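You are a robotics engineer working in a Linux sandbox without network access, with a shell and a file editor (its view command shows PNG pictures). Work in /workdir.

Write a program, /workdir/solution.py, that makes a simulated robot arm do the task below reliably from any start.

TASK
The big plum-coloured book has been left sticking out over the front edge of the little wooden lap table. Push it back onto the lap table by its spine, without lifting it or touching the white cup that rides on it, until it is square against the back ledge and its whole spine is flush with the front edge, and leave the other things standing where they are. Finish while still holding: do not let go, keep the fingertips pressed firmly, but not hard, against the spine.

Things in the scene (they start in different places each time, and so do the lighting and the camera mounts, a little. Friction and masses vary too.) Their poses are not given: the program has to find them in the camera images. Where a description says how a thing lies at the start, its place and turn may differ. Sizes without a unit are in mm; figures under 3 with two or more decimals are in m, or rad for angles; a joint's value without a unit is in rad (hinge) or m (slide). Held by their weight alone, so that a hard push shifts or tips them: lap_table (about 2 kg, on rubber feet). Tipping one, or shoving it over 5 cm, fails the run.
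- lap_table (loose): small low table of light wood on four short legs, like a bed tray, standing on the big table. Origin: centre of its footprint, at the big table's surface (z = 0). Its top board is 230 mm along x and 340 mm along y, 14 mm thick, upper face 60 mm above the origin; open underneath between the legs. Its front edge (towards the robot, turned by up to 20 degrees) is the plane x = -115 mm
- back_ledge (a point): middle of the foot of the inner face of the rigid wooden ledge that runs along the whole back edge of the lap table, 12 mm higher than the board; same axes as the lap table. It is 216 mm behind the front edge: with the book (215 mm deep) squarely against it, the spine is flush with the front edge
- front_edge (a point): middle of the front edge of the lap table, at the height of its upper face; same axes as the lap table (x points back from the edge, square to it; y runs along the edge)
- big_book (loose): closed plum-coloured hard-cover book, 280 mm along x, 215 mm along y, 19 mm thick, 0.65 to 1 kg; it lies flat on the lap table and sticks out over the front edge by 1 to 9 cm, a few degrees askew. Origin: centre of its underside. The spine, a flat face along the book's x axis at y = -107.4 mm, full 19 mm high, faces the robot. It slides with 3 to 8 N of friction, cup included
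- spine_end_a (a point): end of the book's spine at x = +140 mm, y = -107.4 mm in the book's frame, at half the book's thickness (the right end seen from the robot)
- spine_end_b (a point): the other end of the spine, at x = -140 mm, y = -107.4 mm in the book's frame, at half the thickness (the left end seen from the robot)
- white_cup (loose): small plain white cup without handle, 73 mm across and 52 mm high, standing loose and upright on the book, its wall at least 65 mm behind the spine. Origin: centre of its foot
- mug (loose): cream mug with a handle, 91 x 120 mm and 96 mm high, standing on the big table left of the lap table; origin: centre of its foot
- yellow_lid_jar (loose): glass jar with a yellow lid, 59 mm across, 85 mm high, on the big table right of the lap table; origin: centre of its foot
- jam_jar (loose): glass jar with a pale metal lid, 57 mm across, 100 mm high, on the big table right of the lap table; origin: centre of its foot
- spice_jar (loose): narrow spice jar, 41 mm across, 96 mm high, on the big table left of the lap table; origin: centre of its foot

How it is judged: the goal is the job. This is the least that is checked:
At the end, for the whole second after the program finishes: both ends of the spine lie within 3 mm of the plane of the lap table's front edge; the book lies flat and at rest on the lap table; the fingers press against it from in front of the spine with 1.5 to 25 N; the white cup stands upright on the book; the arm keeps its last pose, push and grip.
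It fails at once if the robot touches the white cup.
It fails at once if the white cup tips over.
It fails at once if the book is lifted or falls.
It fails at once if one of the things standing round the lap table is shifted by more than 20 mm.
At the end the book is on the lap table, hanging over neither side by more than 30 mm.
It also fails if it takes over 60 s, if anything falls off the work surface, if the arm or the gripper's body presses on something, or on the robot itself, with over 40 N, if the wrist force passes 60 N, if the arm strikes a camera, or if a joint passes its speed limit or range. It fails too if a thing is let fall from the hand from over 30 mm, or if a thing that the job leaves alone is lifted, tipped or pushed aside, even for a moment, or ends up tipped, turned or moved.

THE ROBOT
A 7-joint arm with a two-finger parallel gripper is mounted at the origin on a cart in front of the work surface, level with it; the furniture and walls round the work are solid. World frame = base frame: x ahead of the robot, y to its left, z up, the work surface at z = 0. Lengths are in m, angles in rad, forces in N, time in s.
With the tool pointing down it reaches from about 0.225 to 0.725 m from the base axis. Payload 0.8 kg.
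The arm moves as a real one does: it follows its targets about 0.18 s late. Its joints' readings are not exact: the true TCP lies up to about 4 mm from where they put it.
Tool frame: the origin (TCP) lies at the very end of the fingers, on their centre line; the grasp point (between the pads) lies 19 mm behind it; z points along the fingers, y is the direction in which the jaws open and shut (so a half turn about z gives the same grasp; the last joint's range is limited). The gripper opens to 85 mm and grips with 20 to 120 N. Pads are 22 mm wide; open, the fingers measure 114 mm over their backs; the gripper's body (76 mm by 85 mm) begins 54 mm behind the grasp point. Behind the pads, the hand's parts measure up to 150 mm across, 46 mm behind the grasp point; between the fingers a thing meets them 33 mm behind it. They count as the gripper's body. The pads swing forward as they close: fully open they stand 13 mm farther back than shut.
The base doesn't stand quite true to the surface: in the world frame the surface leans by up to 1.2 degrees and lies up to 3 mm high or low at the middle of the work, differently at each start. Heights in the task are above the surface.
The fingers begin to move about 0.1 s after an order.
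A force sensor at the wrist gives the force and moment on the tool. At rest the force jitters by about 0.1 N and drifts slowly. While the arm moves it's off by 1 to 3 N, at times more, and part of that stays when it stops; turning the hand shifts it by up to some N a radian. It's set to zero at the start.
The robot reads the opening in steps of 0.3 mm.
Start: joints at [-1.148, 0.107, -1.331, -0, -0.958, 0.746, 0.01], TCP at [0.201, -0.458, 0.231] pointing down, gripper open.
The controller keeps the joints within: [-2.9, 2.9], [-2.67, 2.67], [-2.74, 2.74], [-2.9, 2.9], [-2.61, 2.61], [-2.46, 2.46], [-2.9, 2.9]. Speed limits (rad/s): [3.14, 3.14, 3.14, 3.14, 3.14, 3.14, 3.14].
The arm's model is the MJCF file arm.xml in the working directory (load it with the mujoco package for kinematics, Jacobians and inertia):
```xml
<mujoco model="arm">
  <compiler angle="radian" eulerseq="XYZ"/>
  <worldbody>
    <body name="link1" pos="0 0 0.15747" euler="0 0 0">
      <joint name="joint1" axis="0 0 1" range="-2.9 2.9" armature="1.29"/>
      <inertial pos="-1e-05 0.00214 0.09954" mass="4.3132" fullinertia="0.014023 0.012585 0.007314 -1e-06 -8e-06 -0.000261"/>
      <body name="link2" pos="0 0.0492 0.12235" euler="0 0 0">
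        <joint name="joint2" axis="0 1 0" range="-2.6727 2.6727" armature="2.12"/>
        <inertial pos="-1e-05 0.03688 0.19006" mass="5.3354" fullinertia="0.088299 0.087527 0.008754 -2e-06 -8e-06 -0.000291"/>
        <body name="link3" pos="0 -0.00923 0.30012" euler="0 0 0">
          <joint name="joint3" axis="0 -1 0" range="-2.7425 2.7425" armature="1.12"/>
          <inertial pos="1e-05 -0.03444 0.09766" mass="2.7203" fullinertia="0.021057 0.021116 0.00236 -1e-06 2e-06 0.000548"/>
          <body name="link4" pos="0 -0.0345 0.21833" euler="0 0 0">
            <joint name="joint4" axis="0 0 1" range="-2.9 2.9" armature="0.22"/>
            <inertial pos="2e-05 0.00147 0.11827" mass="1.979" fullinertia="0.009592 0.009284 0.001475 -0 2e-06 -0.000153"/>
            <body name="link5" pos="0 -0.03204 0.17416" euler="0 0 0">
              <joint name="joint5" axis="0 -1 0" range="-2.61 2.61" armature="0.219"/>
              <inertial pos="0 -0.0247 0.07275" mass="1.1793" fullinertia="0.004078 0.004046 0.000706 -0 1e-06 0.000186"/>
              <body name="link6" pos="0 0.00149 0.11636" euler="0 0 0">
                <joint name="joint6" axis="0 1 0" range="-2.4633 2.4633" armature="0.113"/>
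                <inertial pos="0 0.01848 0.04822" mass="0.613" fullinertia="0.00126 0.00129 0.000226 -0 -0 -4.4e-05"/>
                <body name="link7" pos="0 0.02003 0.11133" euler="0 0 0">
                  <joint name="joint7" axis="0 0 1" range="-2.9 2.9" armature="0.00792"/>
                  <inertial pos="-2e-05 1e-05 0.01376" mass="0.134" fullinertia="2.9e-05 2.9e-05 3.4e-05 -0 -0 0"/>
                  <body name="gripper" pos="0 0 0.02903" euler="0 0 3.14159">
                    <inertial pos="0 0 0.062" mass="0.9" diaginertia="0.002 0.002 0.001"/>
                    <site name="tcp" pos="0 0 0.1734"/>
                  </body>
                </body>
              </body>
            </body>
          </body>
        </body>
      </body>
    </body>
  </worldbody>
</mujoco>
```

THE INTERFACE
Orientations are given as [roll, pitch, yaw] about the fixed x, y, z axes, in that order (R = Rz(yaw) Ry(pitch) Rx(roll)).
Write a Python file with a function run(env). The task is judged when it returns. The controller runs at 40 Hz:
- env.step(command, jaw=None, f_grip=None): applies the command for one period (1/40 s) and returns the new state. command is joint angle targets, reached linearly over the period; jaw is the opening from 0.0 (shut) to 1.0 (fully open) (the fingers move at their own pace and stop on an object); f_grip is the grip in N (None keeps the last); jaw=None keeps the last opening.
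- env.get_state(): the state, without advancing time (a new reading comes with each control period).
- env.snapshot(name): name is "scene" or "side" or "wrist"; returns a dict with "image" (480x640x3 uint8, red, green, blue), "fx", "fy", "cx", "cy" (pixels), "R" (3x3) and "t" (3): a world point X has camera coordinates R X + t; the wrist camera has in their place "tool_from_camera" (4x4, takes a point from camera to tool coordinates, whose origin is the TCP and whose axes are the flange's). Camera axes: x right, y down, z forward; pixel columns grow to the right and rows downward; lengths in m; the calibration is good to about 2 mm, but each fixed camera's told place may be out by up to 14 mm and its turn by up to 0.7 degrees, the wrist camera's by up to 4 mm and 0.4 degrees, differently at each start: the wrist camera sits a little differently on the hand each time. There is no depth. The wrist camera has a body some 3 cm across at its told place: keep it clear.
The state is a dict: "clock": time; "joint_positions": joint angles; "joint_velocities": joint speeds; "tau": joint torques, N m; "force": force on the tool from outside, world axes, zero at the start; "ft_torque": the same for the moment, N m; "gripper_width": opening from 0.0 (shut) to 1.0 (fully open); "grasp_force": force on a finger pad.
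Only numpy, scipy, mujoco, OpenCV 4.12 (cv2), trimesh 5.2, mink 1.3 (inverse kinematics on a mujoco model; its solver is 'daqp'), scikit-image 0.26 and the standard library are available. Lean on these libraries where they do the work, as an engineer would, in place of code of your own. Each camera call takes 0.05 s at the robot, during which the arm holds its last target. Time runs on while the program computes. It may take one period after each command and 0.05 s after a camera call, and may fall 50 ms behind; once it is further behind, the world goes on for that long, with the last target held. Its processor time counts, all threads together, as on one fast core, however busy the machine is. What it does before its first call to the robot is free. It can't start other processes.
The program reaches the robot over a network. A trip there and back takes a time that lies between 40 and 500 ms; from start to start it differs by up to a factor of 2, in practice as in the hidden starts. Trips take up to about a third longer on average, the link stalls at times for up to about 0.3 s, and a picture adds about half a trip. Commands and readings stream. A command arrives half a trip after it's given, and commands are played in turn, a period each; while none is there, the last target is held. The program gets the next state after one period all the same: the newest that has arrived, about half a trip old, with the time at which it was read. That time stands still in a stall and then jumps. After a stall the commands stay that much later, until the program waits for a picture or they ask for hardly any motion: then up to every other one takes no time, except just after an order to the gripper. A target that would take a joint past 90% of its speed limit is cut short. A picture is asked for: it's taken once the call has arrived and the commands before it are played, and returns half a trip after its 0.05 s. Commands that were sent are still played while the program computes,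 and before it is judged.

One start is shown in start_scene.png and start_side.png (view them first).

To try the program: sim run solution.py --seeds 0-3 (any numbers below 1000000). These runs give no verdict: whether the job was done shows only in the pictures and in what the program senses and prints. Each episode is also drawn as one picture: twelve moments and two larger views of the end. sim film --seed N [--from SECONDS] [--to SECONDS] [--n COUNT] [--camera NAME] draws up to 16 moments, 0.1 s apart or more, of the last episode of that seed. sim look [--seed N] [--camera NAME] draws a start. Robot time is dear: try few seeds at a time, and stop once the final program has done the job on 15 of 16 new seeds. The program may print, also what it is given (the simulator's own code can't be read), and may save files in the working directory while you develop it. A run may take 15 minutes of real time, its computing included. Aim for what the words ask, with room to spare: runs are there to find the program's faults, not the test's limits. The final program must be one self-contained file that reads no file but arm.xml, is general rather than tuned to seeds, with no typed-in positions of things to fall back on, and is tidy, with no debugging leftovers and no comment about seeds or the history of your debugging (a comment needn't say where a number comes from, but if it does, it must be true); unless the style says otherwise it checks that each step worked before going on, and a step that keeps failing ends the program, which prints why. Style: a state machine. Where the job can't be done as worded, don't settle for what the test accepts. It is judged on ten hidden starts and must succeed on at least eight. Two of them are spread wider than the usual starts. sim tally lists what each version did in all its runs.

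View /workdir/start_scene.png

View /workdir/start_side.png

```bash
cd /workdir; ls -la; sim --help; sim run --help; sim look --help; sim film --help; nproc
```

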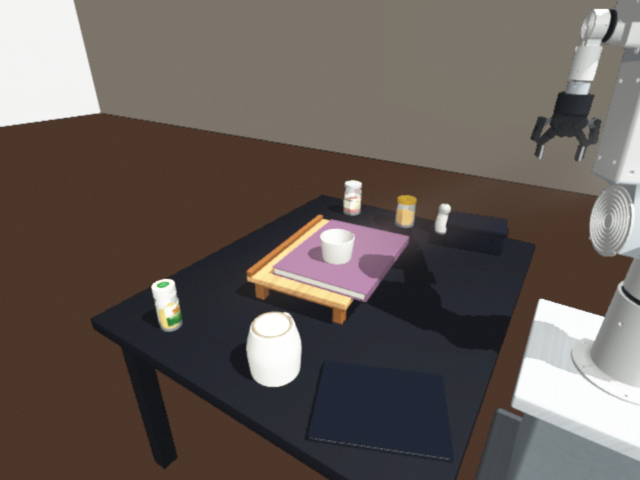

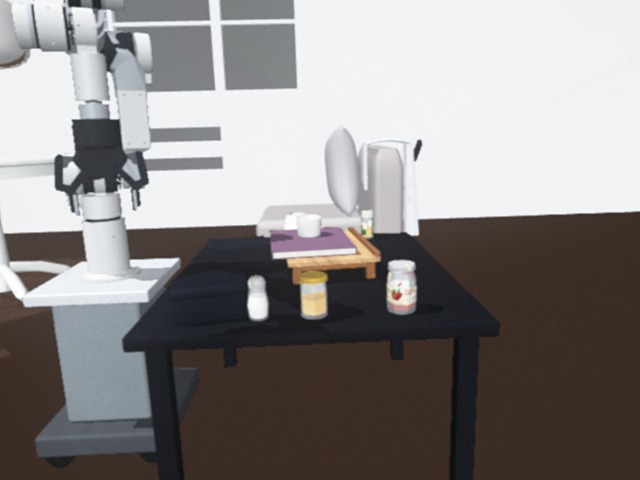

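```text
total 776
drwxr-xr-x  3 agent agent   4096 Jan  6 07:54 .
drwxr-xr-x 23 root  root    4096 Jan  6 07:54 ..
-rw-r--r--  1 agent agent   2409 Jan  1  1970 arm.xml
drwxr-xr-x  2 agent agent   4096 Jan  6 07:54 pics
-rw-r--r--  1 agent agent 376442 Jan  1  1970 start_scene.png
-rw-r--r--  1 agent agent 398205 Jan  1  1970 start_side.png
usage: sim [-h] {run,look,film,tally} ...

positional arguments:
  {run,look,film,tally}

options:
  -h, --help            show this help message and exit
usage: sim run [-h] [--seeds SEEDS] [--film] program

positional arguments:
  program

options:
  -h, --help     show this help message and exit
  --seeds SEEDS
  --film
usage: sim look [-h] [--seed SEED] [--camera CAMERA]

options:
  -h, --help       show this help message and exit
  --seed SEED
  --camera CAMERA
usage: sim film [-h] [--seed SEED] [--from START] [--to STOP] [--n N]
                [--camera CAMERA]

options:
  -h, --help       show this help message and exit
  --seed SEED
  --from START
  --to STOP
  --n N
  --camera CAMERA
4
```

```bash
cd /workdir; for s in 1 2 3; do sim look --seed $s; done; sim look --seed 1 --camera wrist; ls pics; sim tally; python -V
```

```text
picture: /workdir/pics/look_1.png
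picture: /workdir/pics/look_2.png
picture: /workdir/pics/look_3.png
picture: /workdir/pics/look_4.png
look_1.png
look_2.png
look_3.png
look_4.png
no runs yet
Python 3.13.15
```

View /workdir/pics/look_1.png

View /workdir/pics/look_2.png

View /workdir/pics/look_3.png

View /workdir/pics/look_4.png

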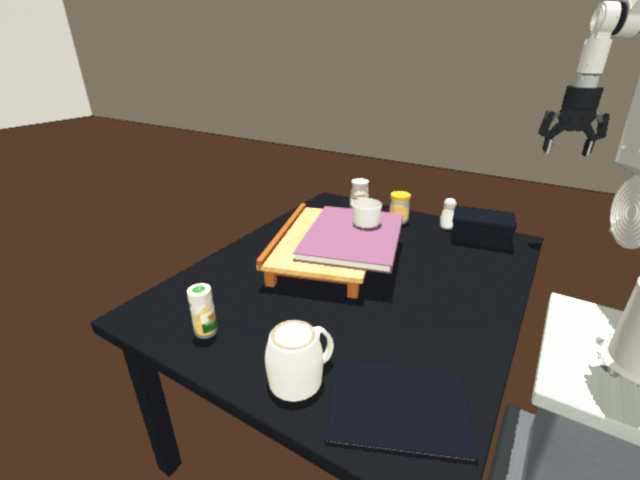

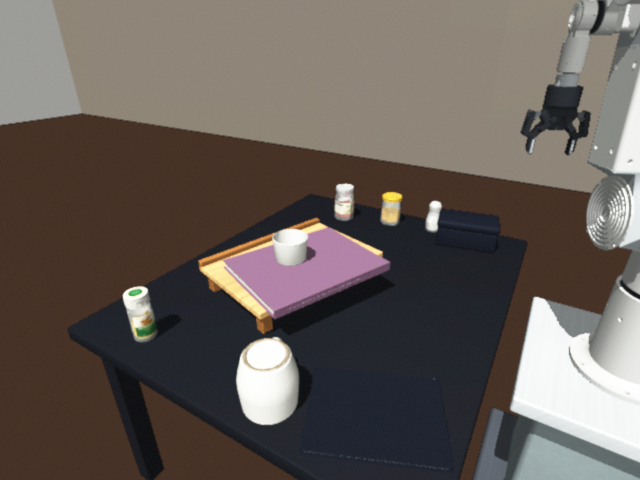

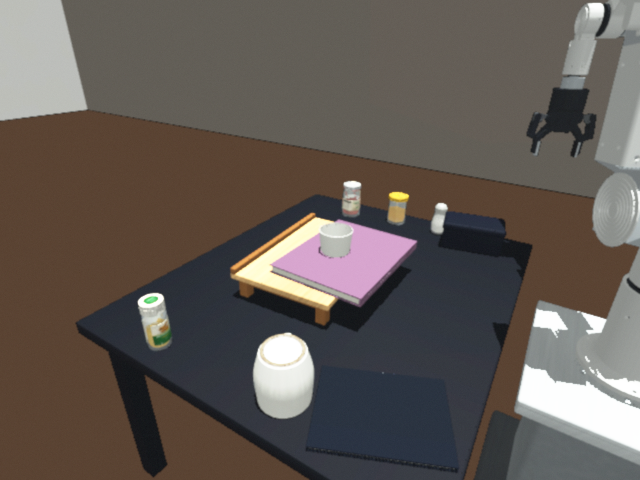

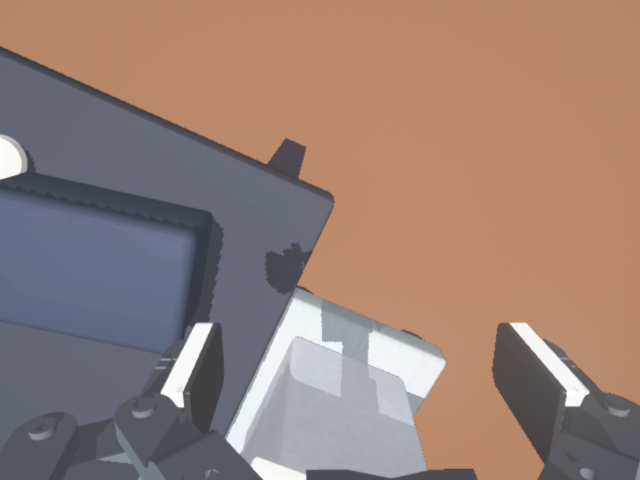

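```bash
cd /workdir; mkdir -p dev; cat > dev/probe0.py <<'E'
import numpy as np, pickle
def run(env):
    np.set_printoptions(precision=4,suppress=True)
    s=env.get_state(); print(s)
    out={}
    for n in ("scene","side","wrist"):
        out[n]=env.snapshot(n); print(n,{k:v for k,v in out[n].items() if k!="image"}, env.get_state()["clock"])
    q=np.array(s["joint_positions"])
    print([round(env.step(q)["clock"],3) for i in range(20)])
    pickle.dump(out,open("dev/p0.pkl","wb"))
E
sim run dev/probe0.py --seeds 1; ls . dev pics
```

```text
seed 1: ran (2.44 s)
  peaks (forces smoothed over 0.04 s; joint_speed as a share of its limit): {'wrist_N': 0.28, 'joint_speed': 0.01}
  printed:
    {'clock': 0.0, 'joint_positions': array([-1.1481,  0.1068, -1.3426,  0.0012, -0.9611,  0.7462,  0.0101]), 'joint_velocities': array([ 0.0007, -0.0011,  0.0028,  0.002 ,  0.0014,  0.001 ,  0.0005]), 'tau': array([  0.6661, -28.2829,  21.5398,  -0.7153,   1.756 ,   0.0875,
             0.0068]), 'force': array([0., 0., 0.]), 'ft_torque': array([ 0.0042, -0.0096,  0.0028]), 'grasp_force': 0.0, 'gripper_width': 0.9983606557377049}
    scene {'fx': 392.3649898069505, 'fy': 392.3649898069505, 'cx': 323.98297391635816, 'cy': 239.9080390042894, 'R': array([[-0.8513, -0.5247,  0.0078],
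           [-0.2489,  0.3906, -0.8863],
           [ 0.462 , -0.7564, -0.4631]]), 't': array([0.5446, 0.2094, 0.6567])} 0.15
    side {'fx': 486.8433538850047, 'fy': 486.8433538850047, 'cx': 326.81856288470567, 'cy': 236.4901652966526, 'R': array([[ 0.9977, -0.061 , -0.0306],
           [-0.0448, -0.2478, -0.9678],
           [ 0.0515,  0.9669, -0.25  ]]), 't': array([-0.6062,  0.0742,  1.3153])} 0.3417
    wrist {'fx': 463.22043924308815, 'fy': 463.22043924308815, 'cx': 314.3446353817405, 'cy': 235.18734034607203, 'tool_from_camera': array([[ 0.0005, -0.9556, -0.2946,  0.0759],
           [ 1.    ,  0.0005,  0.0003, -0.0165],
           [-0.0001, -0.2946,  0.9556, -0.1427],
           [ 0.    ,  0.    ,  0.    ,  1.    ]])} 0.525
    [0.55, 0.567, 0.608, 0.625, 0.65, 0.683, 0.708, 0.733, 0.742, 0.767, 0.808, 0.833, 0.85, 0.883, 0.908, 0.933, 0.958, 0.975, 1.008, 1.025]
seed 1 drawn, picture: /workdir/pics/film_1_1.png
1 run
.:
arm.xml
dev
pics
start_scene.png
start_side.png

dev:
p0.pkl
probe0.py

pics:
film_1_1.png
look_1.png
look_2.png
look_3.png
look_4.png
```

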